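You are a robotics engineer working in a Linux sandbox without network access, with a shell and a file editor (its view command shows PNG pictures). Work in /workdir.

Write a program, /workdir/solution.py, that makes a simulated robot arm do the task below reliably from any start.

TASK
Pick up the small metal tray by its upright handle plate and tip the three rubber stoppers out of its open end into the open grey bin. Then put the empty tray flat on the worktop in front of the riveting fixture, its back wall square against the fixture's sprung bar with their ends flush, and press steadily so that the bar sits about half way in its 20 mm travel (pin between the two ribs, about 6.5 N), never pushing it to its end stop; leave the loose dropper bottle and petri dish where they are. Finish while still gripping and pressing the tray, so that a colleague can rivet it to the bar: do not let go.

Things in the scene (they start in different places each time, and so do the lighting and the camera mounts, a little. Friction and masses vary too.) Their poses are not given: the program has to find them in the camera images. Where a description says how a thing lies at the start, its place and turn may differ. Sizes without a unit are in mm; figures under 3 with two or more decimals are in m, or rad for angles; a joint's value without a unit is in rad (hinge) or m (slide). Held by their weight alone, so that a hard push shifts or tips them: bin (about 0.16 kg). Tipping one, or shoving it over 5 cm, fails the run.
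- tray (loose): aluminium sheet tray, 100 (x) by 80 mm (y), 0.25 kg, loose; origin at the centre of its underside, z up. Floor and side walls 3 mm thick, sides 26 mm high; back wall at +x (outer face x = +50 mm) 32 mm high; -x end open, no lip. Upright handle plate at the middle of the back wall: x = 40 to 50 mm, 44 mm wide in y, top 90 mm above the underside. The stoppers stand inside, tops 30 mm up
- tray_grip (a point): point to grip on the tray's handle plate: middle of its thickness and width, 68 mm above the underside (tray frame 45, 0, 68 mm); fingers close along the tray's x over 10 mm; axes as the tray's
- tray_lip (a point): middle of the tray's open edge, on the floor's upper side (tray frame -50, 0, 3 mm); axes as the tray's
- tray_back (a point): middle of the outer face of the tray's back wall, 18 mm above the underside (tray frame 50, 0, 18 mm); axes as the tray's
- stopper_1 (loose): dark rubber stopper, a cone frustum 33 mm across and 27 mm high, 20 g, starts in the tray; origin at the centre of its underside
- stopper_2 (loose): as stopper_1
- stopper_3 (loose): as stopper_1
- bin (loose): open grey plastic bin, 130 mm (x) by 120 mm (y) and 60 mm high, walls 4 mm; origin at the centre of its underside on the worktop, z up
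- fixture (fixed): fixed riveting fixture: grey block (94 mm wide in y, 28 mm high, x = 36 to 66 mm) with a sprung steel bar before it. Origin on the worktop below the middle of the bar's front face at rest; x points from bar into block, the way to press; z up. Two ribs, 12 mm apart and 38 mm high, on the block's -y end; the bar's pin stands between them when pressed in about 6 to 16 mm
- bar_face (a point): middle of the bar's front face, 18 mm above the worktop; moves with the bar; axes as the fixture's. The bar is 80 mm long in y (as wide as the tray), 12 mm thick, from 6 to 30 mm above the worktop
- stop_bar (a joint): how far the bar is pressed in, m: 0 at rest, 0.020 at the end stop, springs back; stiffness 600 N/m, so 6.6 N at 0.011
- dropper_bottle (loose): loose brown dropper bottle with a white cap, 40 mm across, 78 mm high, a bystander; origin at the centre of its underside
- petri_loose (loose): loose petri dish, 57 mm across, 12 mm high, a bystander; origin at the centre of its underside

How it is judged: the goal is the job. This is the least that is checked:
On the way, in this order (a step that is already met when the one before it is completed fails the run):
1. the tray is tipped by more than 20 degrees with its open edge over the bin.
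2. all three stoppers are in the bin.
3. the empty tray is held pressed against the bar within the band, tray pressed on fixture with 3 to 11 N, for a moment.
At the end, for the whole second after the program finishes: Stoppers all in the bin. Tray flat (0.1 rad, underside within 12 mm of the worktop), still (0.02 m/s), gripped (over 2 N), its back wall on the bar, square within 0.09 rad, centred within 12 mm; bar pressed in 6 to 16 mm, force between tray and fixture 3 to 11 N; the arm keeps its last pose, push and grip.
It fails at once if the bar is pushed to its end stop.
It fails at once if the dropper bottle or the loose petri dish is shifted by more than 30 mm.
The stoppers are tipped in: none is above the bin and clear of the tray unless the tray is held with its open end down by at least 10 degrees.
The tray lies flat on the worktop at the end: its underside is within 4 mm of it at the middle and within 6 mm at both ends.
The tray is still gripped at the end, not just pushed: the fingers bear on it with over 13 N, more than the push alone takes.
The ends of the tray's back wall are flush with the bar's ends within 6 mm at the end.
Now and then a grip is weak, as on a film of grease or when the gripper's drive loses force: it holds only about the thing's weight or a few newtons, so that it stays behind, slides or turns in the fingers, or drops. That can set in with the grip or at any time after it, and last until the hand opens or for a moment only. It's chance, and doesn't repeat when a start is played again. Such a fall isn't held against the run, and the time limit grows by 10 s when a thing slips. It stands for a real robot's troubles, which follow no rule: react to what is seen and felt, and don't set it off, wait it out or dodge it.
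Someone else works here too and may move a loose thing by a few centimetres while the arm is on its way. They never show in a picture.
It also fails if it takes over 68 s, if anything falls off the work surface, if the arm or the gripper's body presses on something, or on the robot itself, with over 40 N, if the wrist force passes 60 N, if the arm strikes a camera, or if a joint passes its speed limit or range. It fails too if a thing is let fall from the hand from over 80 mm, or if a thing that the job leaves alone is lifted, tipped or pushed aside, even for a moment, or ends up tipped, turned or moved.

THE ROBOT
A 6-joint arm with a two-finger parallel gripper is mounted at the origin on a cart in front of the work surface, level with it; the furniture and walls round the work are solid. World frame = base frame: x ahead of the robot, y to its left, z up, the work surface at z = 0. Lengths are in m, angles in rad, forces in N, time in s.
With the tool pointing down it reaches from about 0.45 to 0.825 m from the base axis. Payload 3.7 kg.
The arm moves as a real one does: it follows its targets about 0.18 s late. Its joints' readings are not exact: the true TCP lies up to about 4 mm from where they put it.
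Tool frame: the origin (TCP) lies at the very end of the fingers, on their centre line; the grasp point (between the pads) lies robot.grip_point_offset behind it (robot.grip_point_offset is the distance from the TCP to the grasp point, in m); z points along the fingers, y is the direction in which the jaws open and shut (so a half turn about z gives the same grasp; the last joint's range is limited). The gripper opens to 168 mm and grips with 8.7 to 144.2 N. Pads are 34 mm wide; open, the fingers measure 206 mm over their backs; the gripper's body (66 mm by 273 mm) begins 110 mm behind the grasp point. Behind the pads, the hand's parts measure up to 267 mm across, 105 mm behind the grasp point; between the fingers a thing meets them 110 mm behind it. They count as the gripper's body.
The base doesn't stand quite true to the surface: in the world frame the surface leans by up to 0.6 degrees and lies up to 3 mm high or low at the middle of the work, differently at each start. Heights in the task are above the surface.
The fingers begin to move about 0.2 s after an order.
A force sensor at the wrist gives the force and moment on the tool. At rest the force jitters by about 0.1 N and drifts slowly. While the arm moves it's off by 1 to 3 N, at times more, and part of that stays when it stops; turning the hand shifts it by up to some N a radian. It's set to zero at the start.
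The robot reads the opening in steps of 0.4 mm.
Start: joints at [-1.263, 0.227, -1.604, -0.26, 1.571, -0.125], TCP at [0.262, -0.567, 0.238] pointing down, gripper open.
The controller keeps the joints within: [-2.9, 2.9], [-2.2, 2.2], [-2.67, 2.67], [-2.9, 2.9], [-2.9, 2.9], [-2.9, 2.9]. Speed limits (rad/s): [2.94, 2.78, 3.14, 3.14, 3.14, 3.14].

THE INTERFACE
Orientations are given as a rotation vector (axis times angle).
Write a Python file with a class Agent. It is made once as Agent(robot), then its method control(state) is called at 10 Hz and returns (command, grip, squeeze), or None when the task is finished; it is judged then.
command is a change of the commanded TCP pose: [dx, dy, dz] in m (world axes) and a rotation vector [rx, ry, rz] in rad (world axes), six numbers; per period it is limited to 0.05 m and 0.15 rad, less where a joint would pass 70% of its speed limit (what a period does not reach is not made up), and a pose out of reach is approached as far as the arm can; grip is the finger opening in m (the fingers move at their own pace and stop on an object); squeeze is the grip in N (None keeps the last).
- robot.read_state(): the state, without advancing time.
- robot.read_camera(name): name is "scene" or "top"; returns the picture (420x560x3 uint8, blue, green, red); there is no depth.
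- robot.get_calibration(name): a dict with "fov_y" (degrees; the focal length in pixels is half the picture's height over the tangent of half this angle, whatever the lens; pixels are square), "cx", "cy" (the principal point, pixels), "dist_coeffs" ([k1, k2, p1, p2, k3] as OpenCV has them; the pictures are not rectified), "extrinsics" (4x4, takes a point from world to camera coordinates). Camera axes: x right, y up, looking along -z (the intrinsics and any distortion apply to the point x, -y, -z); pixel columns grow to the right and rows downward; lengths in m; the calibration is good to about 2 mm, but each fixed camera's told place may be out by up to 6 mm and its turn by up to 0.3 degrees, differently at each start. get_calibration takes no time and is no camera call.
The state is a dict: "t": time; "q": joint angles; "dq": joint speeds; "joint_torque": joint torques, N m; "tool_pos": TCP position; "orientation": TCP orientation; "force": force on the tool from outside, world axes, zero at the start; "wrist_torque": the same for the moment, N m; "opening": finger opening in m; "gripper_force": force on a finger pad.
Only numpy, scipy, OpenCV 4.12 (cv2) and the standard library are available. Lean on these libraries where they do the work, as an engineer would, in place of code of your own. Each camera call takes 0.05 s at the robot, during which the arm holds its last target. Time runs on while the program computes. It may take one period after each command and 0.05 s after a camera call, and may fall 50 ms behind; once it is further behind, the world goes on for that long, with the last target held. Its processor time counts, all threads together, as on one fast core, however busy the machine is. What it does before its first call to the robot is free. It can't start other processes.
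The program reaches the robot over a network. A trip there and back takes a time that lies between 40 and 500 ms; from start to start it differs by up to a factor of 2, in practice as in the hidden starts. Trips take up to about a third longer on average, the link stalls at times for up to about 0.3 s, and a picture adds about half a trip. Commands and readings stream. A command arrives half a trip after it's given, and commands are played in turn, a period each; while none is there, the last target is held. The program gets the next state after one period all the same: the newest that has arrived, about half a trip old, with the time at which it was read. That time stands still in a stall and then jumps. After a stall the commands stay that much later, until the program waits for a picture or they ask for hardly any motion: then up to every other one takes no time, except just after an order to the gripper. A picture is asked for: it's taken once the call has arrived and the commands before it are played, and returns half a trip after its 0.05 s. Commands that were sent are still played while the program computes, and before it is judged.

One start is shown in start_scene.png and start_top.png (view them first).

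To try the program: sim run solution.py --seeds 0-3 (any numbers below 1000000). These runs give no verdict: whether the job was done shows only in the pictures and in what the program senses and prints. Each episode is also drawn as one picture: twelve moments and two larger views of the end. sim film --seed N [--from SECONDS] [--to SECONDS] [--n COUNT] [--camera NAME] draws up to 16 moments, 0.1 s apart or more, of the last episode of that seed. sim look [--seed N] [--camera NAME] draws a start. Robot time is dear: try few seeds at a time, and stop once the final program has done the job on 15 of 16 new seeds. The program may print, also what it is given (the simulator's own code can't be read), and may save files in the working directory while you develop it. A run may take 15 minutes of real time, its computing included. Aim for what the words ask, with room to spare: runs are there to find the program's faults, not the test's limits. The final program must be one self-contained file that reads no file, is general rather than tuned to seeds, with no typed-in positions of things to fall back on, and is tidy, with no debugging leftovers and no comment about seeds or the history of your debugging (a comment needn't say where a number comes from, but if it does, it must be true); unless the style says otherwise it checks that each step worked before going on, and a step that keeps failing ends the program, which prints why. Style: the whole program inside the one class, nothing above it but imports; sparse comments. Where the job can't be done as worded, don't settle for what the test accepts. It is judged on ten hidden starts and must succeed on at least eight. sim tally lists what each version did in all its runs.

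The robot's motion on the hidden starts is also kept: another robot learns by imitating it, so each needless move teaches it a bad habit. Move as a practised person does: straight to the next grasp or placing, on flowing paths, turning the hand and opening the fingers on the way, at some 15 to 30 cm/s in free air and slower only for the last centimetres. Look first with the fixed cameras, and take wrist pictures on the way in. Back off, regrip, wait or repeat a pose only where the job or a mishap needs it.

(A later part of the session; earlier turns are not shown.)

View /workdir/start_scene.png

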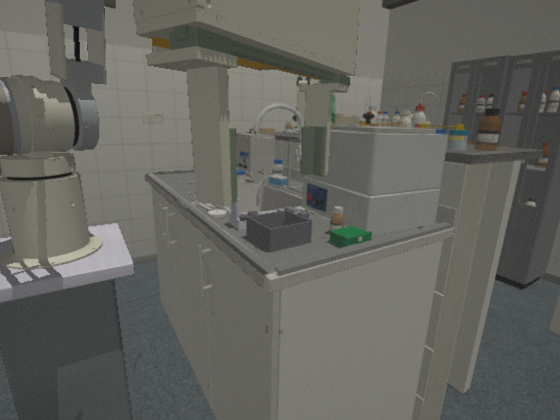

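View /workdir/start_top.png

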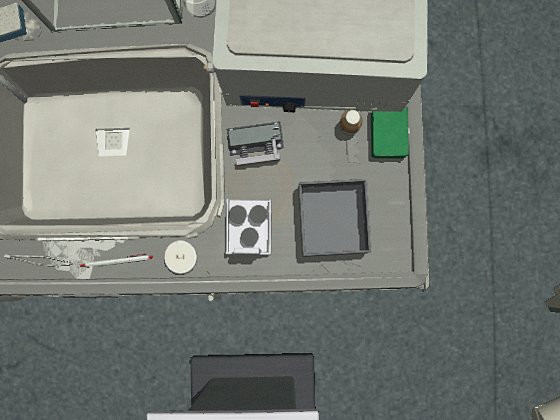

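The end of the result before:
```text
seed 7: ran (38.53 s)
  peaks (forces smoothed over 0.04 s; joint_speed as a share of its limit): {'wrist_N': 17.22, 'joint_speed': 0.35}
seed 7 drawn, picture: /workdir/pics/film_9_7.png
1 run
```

View /workdir/pics/film_9_7.png

```bash
cd /workdir; python -c "
from util import *
np.set_printoptions(precision=3,suppress=True,linewidth=200)
log,pics,cal=pickle.load(open('data/ex1.pkl','rb'))
print([p[0] for p in pics])
im=[cv2.resize(p[1][60:380,140:500],None,fx=1.4,fy=1.4) for p in pics[1:]]
cv2.imwrite('/tmp/a.png',np.vstack([np.hstack(im[i:i+4]) for i in range(0,16,4)]))
im=[cv2.resize(p[2][90:280,160:410],None,fx=2,fy=2) for p in pics[1:]]
cv2.imwrite('/tmp/b.png',np.vstack([np.hstack(im[i:i+4]) for i in range(0,16,4)]))
for i,(t,x,s) in enumerate(log):
  if i%3==0 or t in('low','touch'):print(t,round(s['t'],2),(s['tool_pos']-x[:3])*1e3,s['force'].round(1),s['wrist_torque'],round(s['opening'],4),round(s['gripper_force'],1),s['q'].round(2))
"
```

View /tmp/a.png

View /tmp/b.png

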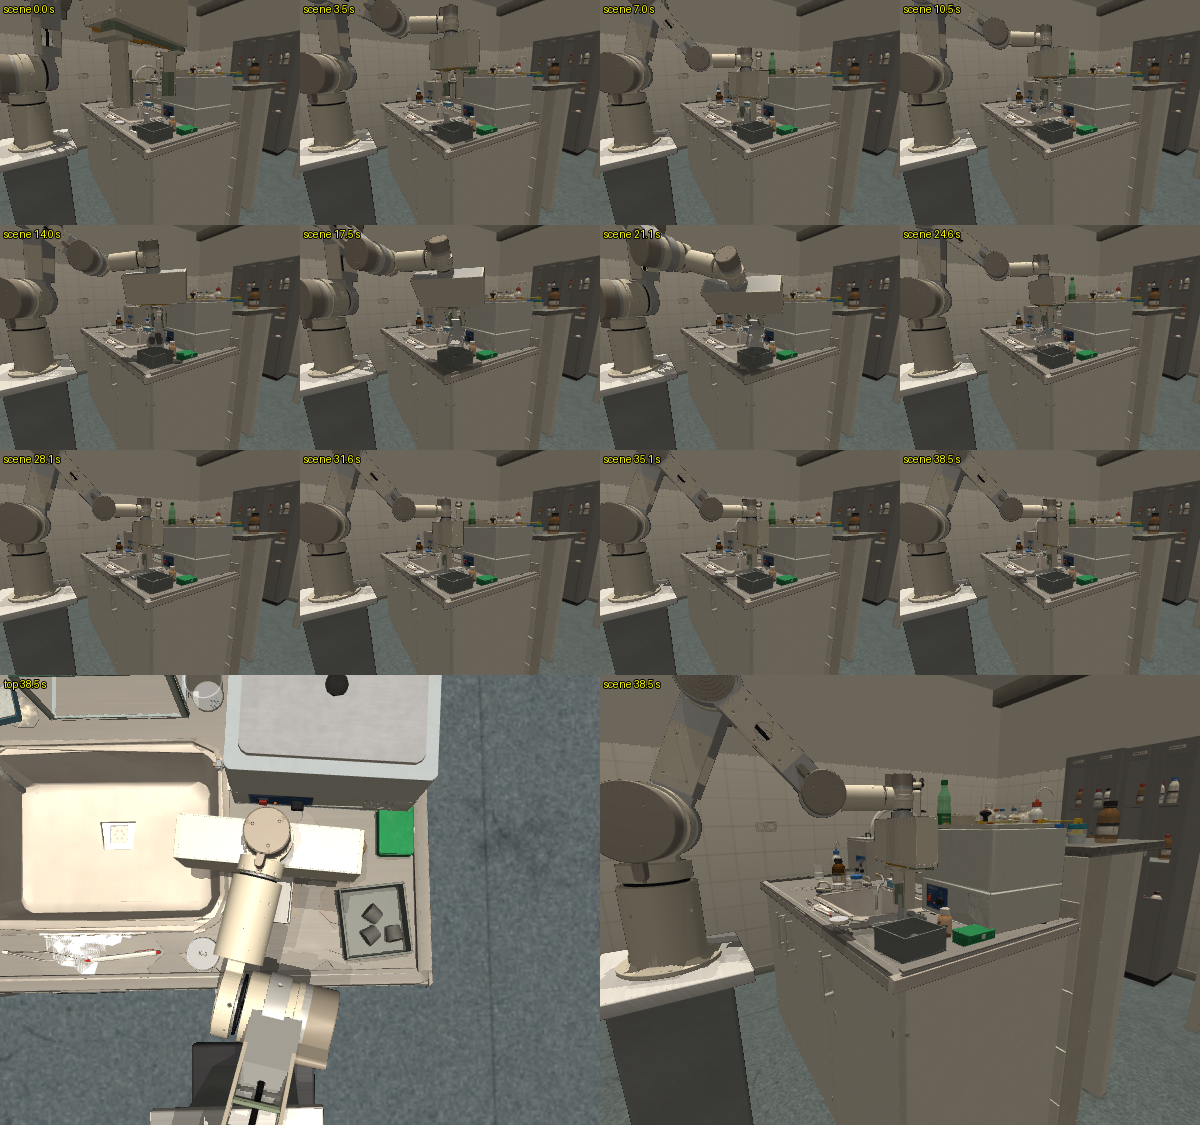

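```text
['start', 'way', 'hover', 'down', 'grip', 'up', 't0', 't20', 't30', 't38', 't46', 't54', 'back', 'over', 'low', 'touch', 'press']
 0.0 [0. 0. 0.] [0. 0. 0.] [ 0.008 -0.003 -0.007] 0.1679 0.0 [-1.26  0.23 -1.6  -0.26  1.57 -0.13]
start 0.63 [-11.415 -16.626   2.274] [-0.7 -0.7 -0.4] [-0.082  0.076 -0.014] 0.1679 0.0 [-1.26  0.22 -1.61 -0.26  1.57 -0.13]
start 0.94 [-29.036 -42.664   5.39 ] [-0.6 -1.1  1.3] [-0.1    0.051 -0.005] 0.1268 0.0 [-1.23  0.19 -1.66 -0.28  1.57 -0.18]
start 1.24 [-40.778 -60.71    8.254] [-0.1 -0.2 -0. ] [-0.051  0.058  0.001] 0.0827 0.0 [-1.14  0.12 -1.76 -0.31  1.57 -0.29]
start 1.54 [-52.135 -78.093  11.667] [-0.  -0.2  1.2] [ 0.133 -0.049 -0.004] 0.08 0.0 [-1.03  0.05 -1.85 -0.34  1.57 -0.4 ]
start 1.83 [-61.628 -90.89   10.831] [-1.6 -2.   0.9] [-0.002  0.022  0.003] 0.08 0.0 [-0.93  0.02 -1.91 -0.36  1.57 -0.5 ]
start 2.14 [-40.065 -60.019   7.778] [-0.1 -0.5 -1.8] [ 0.057 -0.032  0.01 ] 0.08 0.0 [-0.78  0.   -1.96 -0.39  1.57 -0.61]
start 2.44 [-12.819 -19.888   3.517] [0.2 2.3 1.2] [ 0.13  -0.058  0.015] 0.08 0.0 [-0.67  0.01 -1.96 -0.41  1.57 -0.69]
way 3.17 [-0.973 -2.972  1.722] [-0.5  0.3 -0.3] [0.008 0.021 0.019] 0.08 0.0 [-0.63  0.02 -1.96 -0.41  1.57 -0.72]
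way 3.47 [ -9.394 -27.376  15.848] [-1.5 -1.1  0.7] [-0.094  0.075  0.006] 0.08 0.0 [-0.61  0.02 -1.97 -0.42  1.57 -0.71]
way 3.76 [-16.341 -44.033  24.478] [-1.8 -0.3  1. ] [-0.038  0.044  0.008] 0.08 0.0 [-0.55  0.04 -2.01 -0.48  1.57 -0.65]
way 4.07 [-12.666 -33.557  18.682] [-0.2  1.6 -1.4] [0.061 0.026 0.014] 0.08 0.0 [-0.45  0.09 -2.05 -0.57  1.57 -0.55]
way 4.36 [-3.175 -8.115  4.47 ] [-0.3  1.5 -0.5] [ 0.119 -0.023  0.004] 0.08 0.0 [-0.39  0.13 -2.07 -0.63  1.57 -0.48]
way 4.65 [ 0.096 -1.318  1.203] [-1.   0.8  0.2] [0.017 0.04  0.014] 0.08 0.0 [-0.37  0.14 -2.08 -0.65  1.57 -0.47]
hover 5.35 [ 0.45  -0.497 15.059] [-1.1 -0.2  0.6] [0.008 0.051 0.014] 0.08 0.0 [-0.37  0.15 -2.08 -0.66  1.57 -0.46]
hover 5.64 [ 0.423 -0.521 30.847] [-0.2  0.5 -0. ] [0.027 0.034 0.014] 0.08 0.0 [-0.37  0.18 -2.1  -0.71  1.57 -0.46]
hover 5.96 [-0.347 -0.224 19.898] [-1.8 -0.1 -0.6] [0.006 0.029 0.028] 0.08 0.0 [-0.37  0.27 -2.13 -0.83  1.57 -0.46]
hover 6.26 [-0.607 -0.122  1.714] [-0.9  0.7 -0.1] [0.008 0.03  0.011] 0.08 0.0 [-0.37  0.32 -2.15 -0.9   1.57 -0.46]
down 6.96 [ 0.167 -0.47   0.624] [-0.7  0.1  0.4] [0.003 0.028 0.001] 0.08 0.0 [-0.37  0.32 -2.15 -0.91  1.57 -0.46]
down 7.26 [ 0.134 -0.461  0.559] [-0.7  0.4  0.4] [0.008 0.023 0.021] 0.0692 0.0 [-0.37  0.33 -2.15 -0.91  1.57 -0.46]
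down 7.56 [ 0.175 -0.406  0.56 ] [ 0.4  0.7 -0.2] [ 0.034 -0.214 -0.004] 0.0434 79.9 [-0.37  0.33 -2.15 -0.91  1.57 -0.46]
down 7.86 [ 0.176 -0.407  0.561] [0.4 0.7 0.2] [ 0.038 -0.211 -0.002] 0.0434 79.9 [-0.37  0.33 -2.15 -0.91  1.57 -0.46]
grip 8.53 [ 0.177 -0.405 -1.203] [0.3 0.5 0.1] [ 0.035 -0.214 -0.001] 0.0434 79.9 [-0.37  0.33 -2.15 -0.91  1.57 -0.46]
grip 8.84 [ -2.042   0.39  -23.179] [-1.3  0.4 -5.4] [ 0.059 -0.017  0.017] 0.0434 79.9 [-0.37  0.31 -2.15 -0.89  1.57 -0.46]
grip 9.13 [ -0.039  -0.383 -34.933] [ 0.1 -0.1 -4.7] [ 0.03  -0.092  0.009] 0.0434 79.9 [-0.37  0.25 -2.13 -0.8   1.57 -0.46]
grip 9.43 [  0.567  -0.623 -27.258] [-2.   0.5 -4. ] [ 0.033 -0.057  0.016] 0.0434 79.9 [-0.37  0.16 -2.08 -0.67  1.57 -0.46]
grip 9.74 [ 0.75  -0.689 -4.475] [-1.2  0.2 -3. ] [ 0.027 -0.047  0.004] 0.0434 79.9 [-0.37  0.1  -2.04 -0.57  1.57 -0.46]
grip 10.03 [-0.205 -0.321 -0.507] [-0.8  0.5 -3.7] [ 0.04  -0.081  0.002] 0.0434 79.9 [-0.37  0.09 -2.03 -0.55  1.57 -0.46]
up 10.73 [-2.203  6.817  2.897] [-1.2  0.8 -3.6] [ 0.098 -0.045  0.006] 0.0434 79.9 [-0.37  0.09 -2.03 -0.55  1.57 -0.47]
up 11.03 [-6.    17.126  5.551] [-0.2  1.2 -3.5] [ 0.1   -0.043  0.018] 0.0434 79.9 [-0.39  0.11 -2.02 -0.55  1.57 -0.56]
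up 11.32 [-7.778 21.85   6.737] [-1.3 -0.1 -3.7] [ 0.069 -0.051  0.025] 0.0434 79.9 [-0.41  0.15 -1.99 -0.57  1.57 -0.73]
up 11.62 [-8.277 21.087  5.434] [-0.9 -0.6 -3.4] [-0.072 -0.105  0.027] 0.0434 79.9 [-0.44  0.2  -1.95 -0.58  1.57 -0.91]
up 11.93 [-6.317 20.52   7.684] [-0.5  0.2 -3. ] [ 0.105 -0.051  0.018] 0.0434 79.9 [-0.45  0.21 -1.94 -0.58  1.57 -1.  ]
up 12.22 [-1.537  4.597  1.988] [-0.6  0.2 -3.5] [ 0.029 -0.069  0.029] 0.0434 79.9 [-0.47  0.25 -1.91 -0.59  1.57 -1.14]
t0 13.07 [ 6.244  4.396 -7.868] [-0.2  0.8 -3.6] [ 0.125 -0.147  0.024] 0.0434 79.9 [-0.48  0.26 -1.9  -0.59  1.58 -1.19]
t0 13.37 [  9.01    7.357 -13.708] [-0.6 -0.9 -3.5] [-0.229  0.319  0.022] 0.0434 79.9 [-0.56  0.2  -1.98 -0.65  1.7  -1.26]
t0 13.66 [ 1.955 -0.245 -3.301] [-2.5 -1.3 -4.3] [-0.706  0.883  0.016] 0.0434 79.9 [-0.67  0.14 -2.06 -0.69  1.86 -1.36]
t0 13.97 [ 0.239 -0.491  0.264] [-1.2  0.4 -4.4] [-0.755  0.952  0.04 ] 0.0434 79.9 [-0.7   0.12 -2.08 -0.69  1.91 -1.39]
t20 14.68 [ 1.895  1.117 -1.071] [-1.6 -0.2 -4. ] [-0.785  0.967  0.022] 0.0434 79.9 [-0.7   0.12 -2.08 -0.69  1.92 -1.39]
t20 14.98 [ 5.661  4.638 -4.665] [-1.4 -0.3 -3.4] [-0.842  1.068  0.043] 0.0434 79.9 [-0.73  0.11 -2.1  -0.7   1.96 -1.42]
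t20 15.22 [ 4.221  2.122 -3.037] [-1.1 -0.  -3.7] [-1.045  1.308  0.042] 0.0434 79.9 [-0.78  0.1  -2.12 -0.69  2.03 -1.47]
t20 15.57 [ 0.378 -0.486  0.312] [-2.3 -0.2 -3.6] [-1.177  1.451  0.039] 0.0434 79.9 [-0.82  0.09 -2.14 -0.68  2.09 -1.52]
t30 16.34 [ 0.54  -0.079  0.274] [-1.6 -0.1 -3.8] [-1.192  1.451  0.027] 0.0434 79.9 [-0.83  0.09 -2.14 -0.68  2.1  -1.52]
t30 16.64 [ 4.553  3.616 -2.196] [-1.   0.8 -3.6] [-1.2    1.445  0.048] 0.0434 79.9 [-0.84  0.08 -2.14 -0.68  2.11 -1.53]
t30 16.93 [ 4.124  2.858 -2.344] [-1.7  0.2 -4. ] [-1.351  1.635  0.043] 0.0434 79.9 [-0.88  0.08 -2.16 -0.65  2.17 -1.58]
t30 17.23 [ 0.379 -0.658  0.151] [-1.6 -0.4 -3.2] [-1.463  1.771  0.035] 0.0434 80.0 [-0.92  0.07 -2.16 -0.63  2.23 -1.63]
t30 17.53 [ 0.368 -0.041  0.536] [-1.5  0.1 -3.4] [-1.433  1.725  0.044] 0.0434 80.0 [-0.92  0.07 -2.17 -0.62  2.23 -1.64]
t38 18.22 [ 3.408  2.467 -0.791] [-1.3 -0.2 -3.1] [-1.429  1.721  0.05 ] 0.0434 80.0 [-0.93  0.07 -2.17 -0.62  2.24 -1.64]
t38 18.52 [ 5.374  4.157 -1.886] [-1.1  0.1 -3. ] [-1.529  1.831  0.045] 0.0434 80.0 [-0.96  0.07 -2.17 -0.59  2.28 -1.69]
t38 18.82 [ 0.857  0.788 -0.824] [-1.6 -0.1 -2.9] [-1.686  2.05   0.047] 0.0434 80.0 [-1.    0.07 -2.17 -0.53  2.35 -1.76]
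t38 19.12 [ 0.276 -0.128  0.708] [-1.3 -0.6 -3.9] [-1.698  2.022  0.041] 0.0434 80.0 [-1.02  0.07 -2.17 -0.52  2.36 -1.78]
t46 19.82 [1.812 1.026 0.166] [-1.4  0.1 -3.8] [-1.703  2.003  0.036] 0.0434 80.0 [-1.02  0.07 -2.17 -0.51  2.36 -1.78]
t46 20.11 [ 5.614  4.437 -0.782] [-1.5  0.8 -2.8] [-1.728  2.063  0.042] 0.0434 80.0 [-1.03  0.07 -2.16 -0.48  2.39 -1.81]
t46 20.41 [ 2.917  1.744 -0.482] [-2.   0.5 -3.7] [-1.876  2.237  0.037] 0.0434 80.0 [-1.08  0.08 -2.14 -0.4   2.45 -1.9 ]
t46 20.71 [ 0.218 -0.534  0.368] [-2.2 -0.4 -3.6] [-1.926  2.291  0.05 ] 0.0434 80.0 [-1.1   0.09 -2.13 -0.35  2.48 -1.94]
t54 21.42 [-0.247 -1.319  0.777] [-1.8 -0.2 -3.1] [-1.921  2.278  0.05 ] 0.0434 80.0 [-1.1   0.09 -2.13 -0.35  2.48 -1.95]
t54 21.72 [ -4.844 -13.492   3.384] [-2.2 -1.7 -4.1] [-1.949  2.332  0.014] 0.0434 80.0 [-1.09  0.08 -2.16 -0.4   2.47 -1.91]
t54 22.02 [ -8.724 -22.187   5.455] [-2.5 -0.7 -2.9] [-1.599  2.205  0.009] 0.0434 80.0 [-1.02  0.04 -2.28 -0.67  2.38 -1.67]
t54 22.32 [ -9.841 -22.905   5.171] [-1.2 -0.2 -2.3] [-1.049  1.876  0.052] 0.0434 80.0 [-0.88  0.02 -2.37 -0.94  2.19 -1.35]
t54 22.62 [ -6.429 -13.74    3.239] [-0.9  0.6 -2.4] [-0.535  1.383  0.049] 0.0434 80.0 [-0.71  0.02 -2.35 -1.    1.97 -1.06]
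t54 22.92 [-0.62  -2.077  1.735] [-0.6  1.3 -2.6] [-0.262  1.05   0.045] 0.0434 80.0 [-0.61  0.03 -2.29 -0.95  1.84 -0.9 ]
back 23.6 [-0.464 -2.303  1.033] [-1.4  0.4 -3.7] [-0.303  1.024  0.034] 0.0434 80.0 [-0.58  0.03 -2.28 -0.93  1.8  -0.86]
back 23.91 [ -6.18  -21.634   6.791] [-1.9 -0.7 -3.7] [-0.367  1.02   0.003] 0.0434 80.0 [-0.57  0.03 -2.27 -0.93  1.78 -0.83]
back 24.22 [ -9.664 -33.451  10.382] [-1.4 -1.1 -1.8] [-0.167  0.76   0.014] 0.0434 80.0 [-0.47  0.06 -2.23 -0.88  1.7  -0.64]
back 24.51 [ -7.444 -26.731   8.729] [-0.6  0.5 -3.1] [0.036 0.321 0.025] 0.0434 80.0 [-0.35  0.11 -2.13 -0.76  1.61 -0.39]
back 24.81 [-1.248 -5.47   2.118] [-0.6  1.4 -3.2] [ 0.135 -0.016  0.002] 0.0434 80.0 [-0.28  0.17 -2.02 -0.64  1.58 -0.21]
over 25.52 [ 0.075 -0.641  1.887] [-0.8  0.6 -2.3] [ 0.024 -0.044  0.014] 0.0434 80.0 [-0.27  0.18 -2.   -0.61  1.57 -0.16]
over 25.82 [ 1.148 -0.721 17.43 ] [-0.6  0.6 -2.2] [ 0.016 -0.073  0.012] 0.0434 80.0 [-0.27  0.19 -2.   -0.62  1.57 -0.16]
over 26.11 [ 0.296 -0.476 26.31 ] [-0.5 -0.5 -2.9] [ 0.023 -0.037  0.017] 0.0434 80.0 [-0.27  0.22 -2.02 -0.68  1.57 -0.16]
over 26.42 [-0.159 -0.351 19.865] [-1.2  0.7 -3.3] [ 0.011 -0.036  0.007] 0.0434 80.0 [-0.27  0.29 -2.06 -0.77  1.57 -0.16]
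over 26.72 [-0.25  -0.329  4.508] [-1.1  0.3 -3.3] [ 0.02  -0.051  0.007] 0.0434 80.0 [-0.27  0.34 -2.07 -0.84  1.57 -0.16]
low 27.41 [ 0.195 -0.447  1.065] [-0.5  0.1 -3. ] [ 0.003 -0.049  0.005] 0.0434 80.0 [-0.27  0.35 -2.08 -0.86  1.57 -0.16]
low 27.51 [ 0.191 -0.447  1.404] [-0.6  0.3 -3. ] [ 0.003 -0.047  0.005] 0.0434 80.0 [-0.27  0.35 -2.08 -0.86  1.57 -0.16]
low 27.61 [ 0.209 -0.451  1.613] [-0.6  0.1 -2.9] [ 0.008 -0.039  0.008] 0.0434 80.0 [-0.27  0.35 -2.08 -0.86  1.57 -0.16]
low 27.7 [ 0.167 -0.439  1.651] [-0.6  0.  -3. ] [ 0.01  -0.037 -0.004] 0.0434 80.0 [-0.27  0.35 -2.08 -0.86  1.57 -0.16]
low 27.8 [ 0.12  -0.428  1.599] [-0.5 -0.  -2.8] [ 0.004 -0.047  0.001] 0.0434 80.0 [-0.27  0.35 -2.08 -0.86  1.57 -0.16]
low 27.86 [ 0.112 -0.425  1.756] [-0.5 -0.  -2.8] [ 0.012 -0.062 -0.007] 0.0434 80.0 [-0.27  0.35 -2.08 -0.86  1.57 -0.16]
low 28.01 [ 0.121 -0.427  1.576] [-0.4 -0.  -3. ] [ 0.017 -0.055  0.012] 0.0434 80.0 [-0.27  0.35 -2.08 -0.86  1.57 -0.16]
low 28.11 [ 0.127 -0.429  1.588] [-0.8  0.2 -2.7] [ 0.01  -0.048  0.014] 0.0434 80.0 [-0.27  0.36 -2.08 -0.87  1.57 -0.16]
low 28.2 [ 0.131 -0.432  1.629] [-1.  0. -3.] [-0.001 -0.056  0.006] 0.0434 80.0 [-0.27  0.36 -2.08 -0.87  1.57 -0.16]
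low 28.31 [ 0.127 -0.432  1.595] [-0.4  0.5 -2.8] [ 0.014 -0.049  0.012] 0.0434 80.0 [-0.27  0.36 -2.08 -0.87  1.57 -0.16]
low 28.4 [ 0.131 -0.429  1.632] [-0.9  0.4 -2.9] [ 0.022 -0.045  0.011] 0.0434 80.0 [-0.27  0.36 -2.08 -0.87  1.57 -0.16]
low 28.5 [ 0.134 -0.432  1.635] [-0.6  0.3 -2.6] [ 0.019 -0.053  0.006] 0.0434 80.0 [-0.27  0.36 -2.08 -0.87  1.57 -0.16]
low 28.61 [ 0.133 -0.432  1.602] [-0.7  1.1 -3.2] [ 0.022 -0.058  0.004] 0.0434 80.0 [-0.27  0.36 -2.08 -0.87  1.57 -0.16]
low 28.71 [ 0.132 -0.432  1.603] [-0.8  0.4 -3.1] [ 0.018 -0.043  0.011] 0.0434 80.0 [-0.27  0.36 -2.08 -0.87  1.57 -0.16]
low 28.81 [ 0.132 -0.434  1.6  ] [-0.7  1.  -3.2] [ 0.016 -0.033  0.015] 0.0434 80.0 [-0.27  0.36 -2.08 -0.87  1.57 -0.16]
low 28.9 [ 0.135 -0.432  1.636] [-0.7  0.6 -3. ] [ 0.013 -0.045  0.016] 0.0434 80.0 [-0.27  0.36 -2.08 -0.88  1.57 -0.16]
low 29.01 [ 0.129 -0.432  1.597] [-1.   0.3 -3.2] [ 0.019 -0.04   0.01 ] 0.0434 80.0 [-0.27  0.36 -2.08 -0.88  1.57 -0.16]
low 29.11 [ 0.129 -0.431  1.598] [-0.5  0.8 -3.1] [ 0.02  -0.048  0.021] 0.0434 80.0 [-0.27  0.37 -2.08 -0.88  1.57 -0.16]
low 29.2 [ 0.132 -0.432  1.634] [-0.5  1.  -3.2] [ 0.015 -0.046  0.008] 0.0434 80.0 [-0.27  0.37 -2.08 -0.88  1.57 -0.16]
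low 29.3 [ 0.34  -0.486  1.837] [-2.   0.7  1.3] [0.143 0.368 0.041] 0.0434 80.0 [-0.27  0.37 -2.08 -0.88  1.57 -0.16]
low 29.41 [ 0.648 -0.57   2.174] [-3.5  0.5  6. ] [0.364 0.88  0.089] 0.0434 80.0 [-0.27  0.37 -2.08 -0.88  1.57 -0.16]
low 29.51 [ 0.952 -0.649  2.123] [-4.7  1.4 10.5] [0.628 1.392 0.114] 0.0434 80.0 [-0.27  0.37 -2.08 -0.88  1.57 -0.16]
low 29.61 [ 1.244 -0.718  2.086] [-6.6  1.8 14.6] [0.894 1.84  0.159] 0.0434 80.1 [-0.27  0.37 -2.08 -0.89  1.57 -0.16]
low 29.69 [ 1.379 -0.748  2.074] [-7.1  1.9 15.7] [1.017 2.042 0.158] 0.0434 80.1 [-0.27  0.37 -2.08 -0.89  1.57 -0.16]
low 29.8 [ 1.43  -0.761  2.071] [-7.4  2.1 15.8] [1.091 2.106 0.158] 0.0434 80.1 [-0.27  0.37 -2.08 -0.89  1.57 -0.16]
low 29.9 [ 1.445 -0.765  2.073] [-7.5  2.2 15.7] [1.095 2.129 0.163] 0.0434 80.1 [-0.27  0.37 -2.08 -0.89  1.57 -0.16]
low 30.01 [ 1.46  -0.747  2.079] [-7.4  1.4 15.8] [0.899 2.162 0.152] 0.0434 80.1 [-0.27  0.37 -2.08 -0.89  1.57 -0.16]
touch 30.49 [ 1.463 -0.748  1.878] [-7.5  1.5 15.9] [0.908 2.156 0.176] 0.0434 80.1 [-0.27  0.37 -2.08 -0.89  1.57 -0.16]
touch 30.58 [ 1.461 -0.747  1.328] [-7.6  1.6 15.7] [0.895 2.152 0.178] 0.0434 80.1 [-0.27  0.37 -2.08 -0.89  1.57 -0.16]
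touch 30.69 [ 1.461 -0.744  0.578] [-7.6  1.7 15.8] [0.903 2.161 0.163] 0.0434 80.1 [-0.27  0.37 -2.08 -0.89  1.57 -0.16]
touch 30.78 [ 1.454 -0.741 -0.172] [-7.5  1.3 16. ] [0.877 2.113 0.17 ] 0.0434 80.1 [-0.27  0.37 -2.08 -0.89  1.57 -0.16]
touch 30.89 [ 1.075 -0.656 -0.679] [-5.1  0.6 10.7] [0.466 1.445 0.126] 0.0434 80.0 [-0.27  0.37 -2.08 -0.89  1.57 -0.16]
touch 30.98 [ 0.574 -0.535 -0.797] [-2.9  0.4  3.4] [0.18  0.625 0.065] 0.0434 80.0 [-0.27  0.37 -2.08 -0.88  1.57 -0.16]
touch 31.07 [ 0.089 -0.428 -0.724] [-0.1 -0.2 -1.6] [-0.082 -0.154 -0.004] 0.0434 80.0 [-0.27  0.37 -2.08 -0.88  1.57 -0.16]
touch 31.19 [-0.369 -0.297 -0.549] [-0.6  0.1 -3.2] [ 0.012 -0.038  0.008] 0.0434 80.0 [-0.27  0.37 -2.08 -0.88  1.57 -0.16]
touch 31.29 [-0.377 -0.295 -0.236] [-0.4  0.5 -3. ] [ 0.014 -0.052  0.009] 0.0434 80.0 [-0.27  0.36 -2.08 -0.88  1.57 -0.16]
touch 31.38 [-0.365 -0.297 -0.064] [-0.6  0.5 -2.7] [ 0.013 -0.057  0.013] 0.0434 80.0 [-0.27  0.36 -2.08 -0.88  1.57 -0.16]
touch 31.48 [-0.358 -0.3    0.029] [-0.5  0.5 -3.1] [ 0.009 -0.048  0.012] 0.0434 80.0 [-0.27  0.36 -2.08 -0.88  1.57 -0.16]
touch 31.59 [-1.346 -0.194  0.081] [-0.5  0.4 -3.2] [ 0.017 -0.058  0.021] 0.0434 80.0 [-0.27  0.36 -2.08 -0.88  1.57 -0.16]
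touch 31.68 [-2.173 -0.14   0.231] [-0.9  0.5 -3.3] [ 0.033 -0.031  0.01 ] 0.0434 80.0 [-0.27  0.36 -2.08 -0.88  1.57 -0.16]
touch 31.79 [-2.23  -0.291  0.978] [-0.7  0.5 -3. ] [ 0.024 -0.02   0.012] 0.0434 80.0 [-0.27  0.36 -2.08 -0.88  1.57 -0.16]
touch 31.88 [-2.149 -0.397  1.416] [-0.7  0.7 -3.1] [ 0.019 -0.034  0.013] 0.0434 80.0 [-0.27  0.37 -2.08 -0.87  1.57 -0.16]
touch 31.98 [-2.343 -0.319  1.084] [-1.   0.4 -3.3] [ 0.012 -0.044  0.018] 0.0434 80.0 [-0.27  0.37 -2.07 -0.87  1.57 -0.16]
touch 32.09 [-2.495 -0.225  0.645] [-0.9  0.7 -2.8] [ 0.016 -0.045  0.016] 0.0434 80.0 [-0.27  0.37 -2.07 -0.87  1.57 -0.16]
touch 32.18 [-2.617 -0.187  0.535] [-1.   0.7 -3.1] [ 0.019 -0.043  0.018] 0.0434 80.0 [-0.27  0.37 -2.07 -0.87  1.57 -0.16]
touch 32.29 [-2.514 -0.193  0.548] [-1.   0.8 -3. ] [ 0.013 -0.036  0.008] 0.0434 80.0 [-0.27  0.38 -2.06 -0.87  1.57 -0.16]
touch 32.39 [-2.505 -0.195  0.567] [-0.6  0.4 -2.9] [ 0.013 -0.038  0.007] 0.0434 80.0 [-0.26  0.38 -2.06 -0.87  1.57 -0.16]
touch 32.48 [-2.595 -0.184  0.556] [-0.7  1.1 -3.1] [ 0.016 -0.042  0.009] 0.0434 80.0 [-0.26  0.38 -2.06 -0.87  1.57 -0.16]
touch 32.58 [-2.602 -0.182  0.543] [-1.1  0.5 -3.2] [ 0.019 -0.034  0.008] 0.0434 80.0 [-0.26  0.38 -2.05 -0.87  1.57 -0.16]
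touch 32.69 [-2.522 -0.191  0.537] [-0.9  0.4 -3. ] [ 0.017 -0.023  0.022] 0.0434 80.0 [-0.26  0.38 -2.05 -0.86  1.57 -0.16]
touch 32.79 [-2.525 -0.188  0.531] [-0.7 -0.  -3.2] [ 0.019 -0.042  0.005] 0.0434 80.0 [-0.26  0.39 -2.05 -0.86  1.57 -0.16]
touch 32.88 [-2.606 -0.182  0.537] [-0.9  0.5 -3.2] [ 0.013 -0.035  0.016] 0.0434 80.0 [-0.26  0.39 -2.04 -0.86  1.57 -0.16]
touch 32.98 [-2.609 -0.184  0.534] [-0.6  0.9 -3.4] [ 0.027 -0.039  0.009] 0.0434 80.0 [-0.26  0.39 -2.04 -0.86  1.57 -0.16]
touch 33.08 [-2.607 -0.182  0.534] [-1.3  0.1 -3.1] [ 0.008 -0.03   0.018] 0.0434 80.0 [-0.26  0.39 -2.04 -0.86  1.57 -0.16]
touch 33.18 [-2.604 -0.182  0.536] [-0.8  0.4 -3. ] [ 0.014 -0.047  0.018] 0.0434 80.0 [-0.26  0.4  -2.03 -0.86  1.57 -0.16]
touch 33.28 [-2.61 -0.18  0.53] [-0.5  0.5 -2.9] [ 0.021 -0.043  0.012] 0.0434 80.0 [-0.26  0.4  -2.03 -0.86  1.57 -0.16]
touch 33.39 [-2.525 -0.19   0.534] [-0.1  0.3 -3.3] [ 0.023 -0.051  0.01 ] 0.0434 80.0 [-0.26  0.4  -2.02 -0.85  1.57 -0.16]
touch 33.49 [-2.525 -0.188  0.534] [-0.8  0.3 -3. ] [ 0.004 -0.035  0.01 ] 0.0434 80.0 [-0.26  0.4  -2.02 -0.85  1.57 -0.16]
touch 33.58 [-2.607 -0.18   0.534] [-0.7  0.4 -3.4] [ 0.004 -0.04  -0.   ] 0.0434 80.0 [-0.26  0.4  -2.02 -0.85  1.57 -0.16]
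touch 33.69 [-2.526 -0.19   0.532] [-0.9  0.2 -3. ] [ 0.014 -0.034  0.011] 0.0434 80.0 [-0.26  0.41 -2.01 -0.85  1.57 -0.16]
touch 33.78 [-2.607 -0.181  0.534] [-1.   0.2 -2.9] [ 0.005 -0.052  0.008] 0.0434 80.0 [-0.26  0.41 -2.01 -0.85  1.57 -0.16]
touch 33.88 [-2.725 -0.168  0.508] [-1.9  0.2 -2.6] [0.017 0.129 0.018] 0.0434 80.0 [-0.26  0.41 -2.01 -0.85  1.57 -0.16]
touch 33.98 [-2.688 -0.17   0.473] [-2.2  0.4 -2.8] [0.017 0.307 0.045] 0.0434 80.0 [-0.26  0.41 -2.   -0.85  1.57 -0.16]
touch 34.08 [-2.714 -0.169  0.452] [-2.4  0.4 -2.1] [0.018 0.5   0.065] 0.0434 80.0 [-0.26  0.42 -2.   -0.85  1.57 -0.16]
touch 34.18 [-2.728 -0.171  0.445] [-3.4  0.2 -1.7] [0.003 0.66  0.084] 0.0434 80.0 [-0.26  0.42 -2.   -0.84  1.57 -0.16]
touch 34.28 [-2.738 -0.176  0.439] [-3.8  0.1 -1.6] [-0.004  0.844  0.096] 0.0434 80.0 [-0.26  0.42 -1.99 -0.84  1.57 -0.16]
touch 34.38 [-2.745 -0.177  0.432] [-4.2  0.  -1.5] [-0.026  1.01   0.112] 0.0434 80.0 [-0.26  0.42 -1.99 -0.84  1.57 -0.16]
touch 34.48 [-2.755 -0.18   0.425] [-5.1  0.3 -1.5] [-0.03   1.202  0.112] 0.0434 80.0 [-0.26  0.42 -1.99 -0.84  1.57 -0.16]
touch 34.58 [-2.753 -0.188  0.427] [-5.5  0.3 -0.6] [-0.051  1.371  0.135] 0.0434 80.0 [-0.26  0.43 -1.98 -0.84  1.57 -0.15]
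touch 34.68 [-2.754 -0.189  0.429] [-6.3 -0.1 -0.2] [-0.081  1.564  0.133] 0.0434 80.0 [-0.26  0.43 -1.98 -0.84  1.57 -0.15]
touch 34.79 [-2.72  -0.189  0.386] [-6.8  0.  -0.1] [-0.037  1.721  0.156] 0.0434 80.0 [-0.26  0.43 -1.97 -0.84  1.57 -0.15]
touch 34.88 [-1.891 -0.259  0.312] [-7.3  0.3 -0.3] [-0.04   1.889  0.157] 0.0434 80.0 [-0.26  0.43 -1.97 -0.83  1.57 -0.15]
touch 34.98 [-0.993 -0.34   0.254] [-7.3 -0.1  0. ] [-0.022  2.015  0.149] 0.0434 80.0 [-0.26  0.44 -1.97 -0.83  1.57 -0.15]
touch 35.09 [-0.495 -0.369  0.14 ] [-7.7 -0.   0. ] [0.019 2.078 0.156] 0.0434 80.0 [-0.26  0.44 -1.97 -0.83  1.57 -0.15]
touch 35.19 [-0.362 -0.379  0.127] [-7.8 -0.2 -0.2] [-0.01   2.116  0.145] 0.0434 80.0 [-0.26  0.44 -1.97 -0.83  1.57 -0.15]
touch 35.28 [-0.341 -0.38   0.13 ] [-7.8 -0.2 -0.3] [0.007 2.119 0.154] 0.0434 80.0 [-0.26  0.44 -1.97 -0.83  1.57 -0.15]
touch 35.38 [-0.336 -0.378  0.125] [-7.7 -0.2 -0.3] [0.002 2.12  0.149] 0.0434 80.0 [-0.26  0.44 -1.97 -0.83  1.57 -0.15]
touch 35.49 [-0.328 -0.384  0.128] [-7.7 -0.2 -0.3] [-0.01   2.117  0.142] 0.0434 80.0 [-0.26  0.44 -1.97 -0.83  1.57 -0.15]
touch 35.58 [-0.328 -0.381  0.127] [-7.8 -0.2 -0.5] [0.003 2.111 0.14 ] 0.0434 80.0 [-0.26  0.44 -1.97 -0.83  1.57 -0.15]
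touch 35.67 [-0.326 -0.386  0.131] [-7.7 -0.2 -0.5] [-0.006  2.1    0.149] 0.0434 80.0 [-0.26  0.44 -1.97 -0.83  1.57 -0.15]
touch 35.79 [-0.326 -0.382  0.128] [-7.7 -0.2 -0.4] [-0.001  2.126  0.152] 0.0434 80.0 [-0.26  0.44 -1.97 -0.83  1.57 -0.15]
touch 35.88 [-0.326 -0.381  0.131] [-7.8 -0.4 -0.3] [-0.007  2.112  0.148] 0.0434 80.0 [-0.26  0.44 -1.97 -0.83  1.57 -0.15]
touch 35.99 [-0.329 -0.383  0.124] [-7.8 -0.2 -0.6] [-0.002  2.12   0.142] 0.0434 80.0 [-0.26  0.44 -1.97 -0.83  1.57 -0.15]
touch 36.09 [-0.324 -0.386  0.133] [-7.7 -0.3 -0.3] [-0.008  2.121  0.155] 0.0434 80.0 [-0.26  0.44 -1.97 -0.83  1.57 -0.15]
touch 36.18 [-0.324 -0.382  0.131] [-7.8 -0.4 -0.5] [0.002 2.114 0.141] 0.0434 80.0 [-0.26  0.44 -1.97 -0.83  1.57 -0.15]
touch 36.28 [-0.324 -0.385  0.132] [-7.6 -0.3 -0.4] [0.006 2.121 0.153] 0.0434 80.0 [-0.26  0.44 -1.97 -0.83  1.57 -0.15]
touch 36.39 [-0.329 -0.384  0.127] [-7.7 -0.2 -0.4] [-0.002  2.118  0.148] 0.0434 80.0 [-0.26  0.44 -1.97 -0.83  1.57 -0.15]
touch 36.48 [-0.326 -0.382  0.129] [-7.8 -0.2 -0.4] [0.003 2.126 0.154] 0.0434 80.0 [-0.26  0.44 -1.97 -0.83  1.57 -0.15]
touch 36.59 [-0.325 -0.383  0.129] [-7.8 -0.3 -0.5] [-0.007  2.123  0.156] 0.0434 80.0 [-0.26  0.44 -1.97 -0.83  1.57 -0.15]
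touch 36.69 [-0.327 -0.385  0.129] [-7.8 -0.3 -0.4] [0.006 2.119 0.147] 0.0434 80.0 [-0.26  0.44 -1.97 -0.83  1.57 -0.15]
touch 36.78 [-0.325 -0.381  0.128] [-7.7 -0.  -0.4] [-0.001  2.122  0.159] 0.0434 80.0 [-0.26  0.44 -1.97 -0.83  1.57 -0.15]
```

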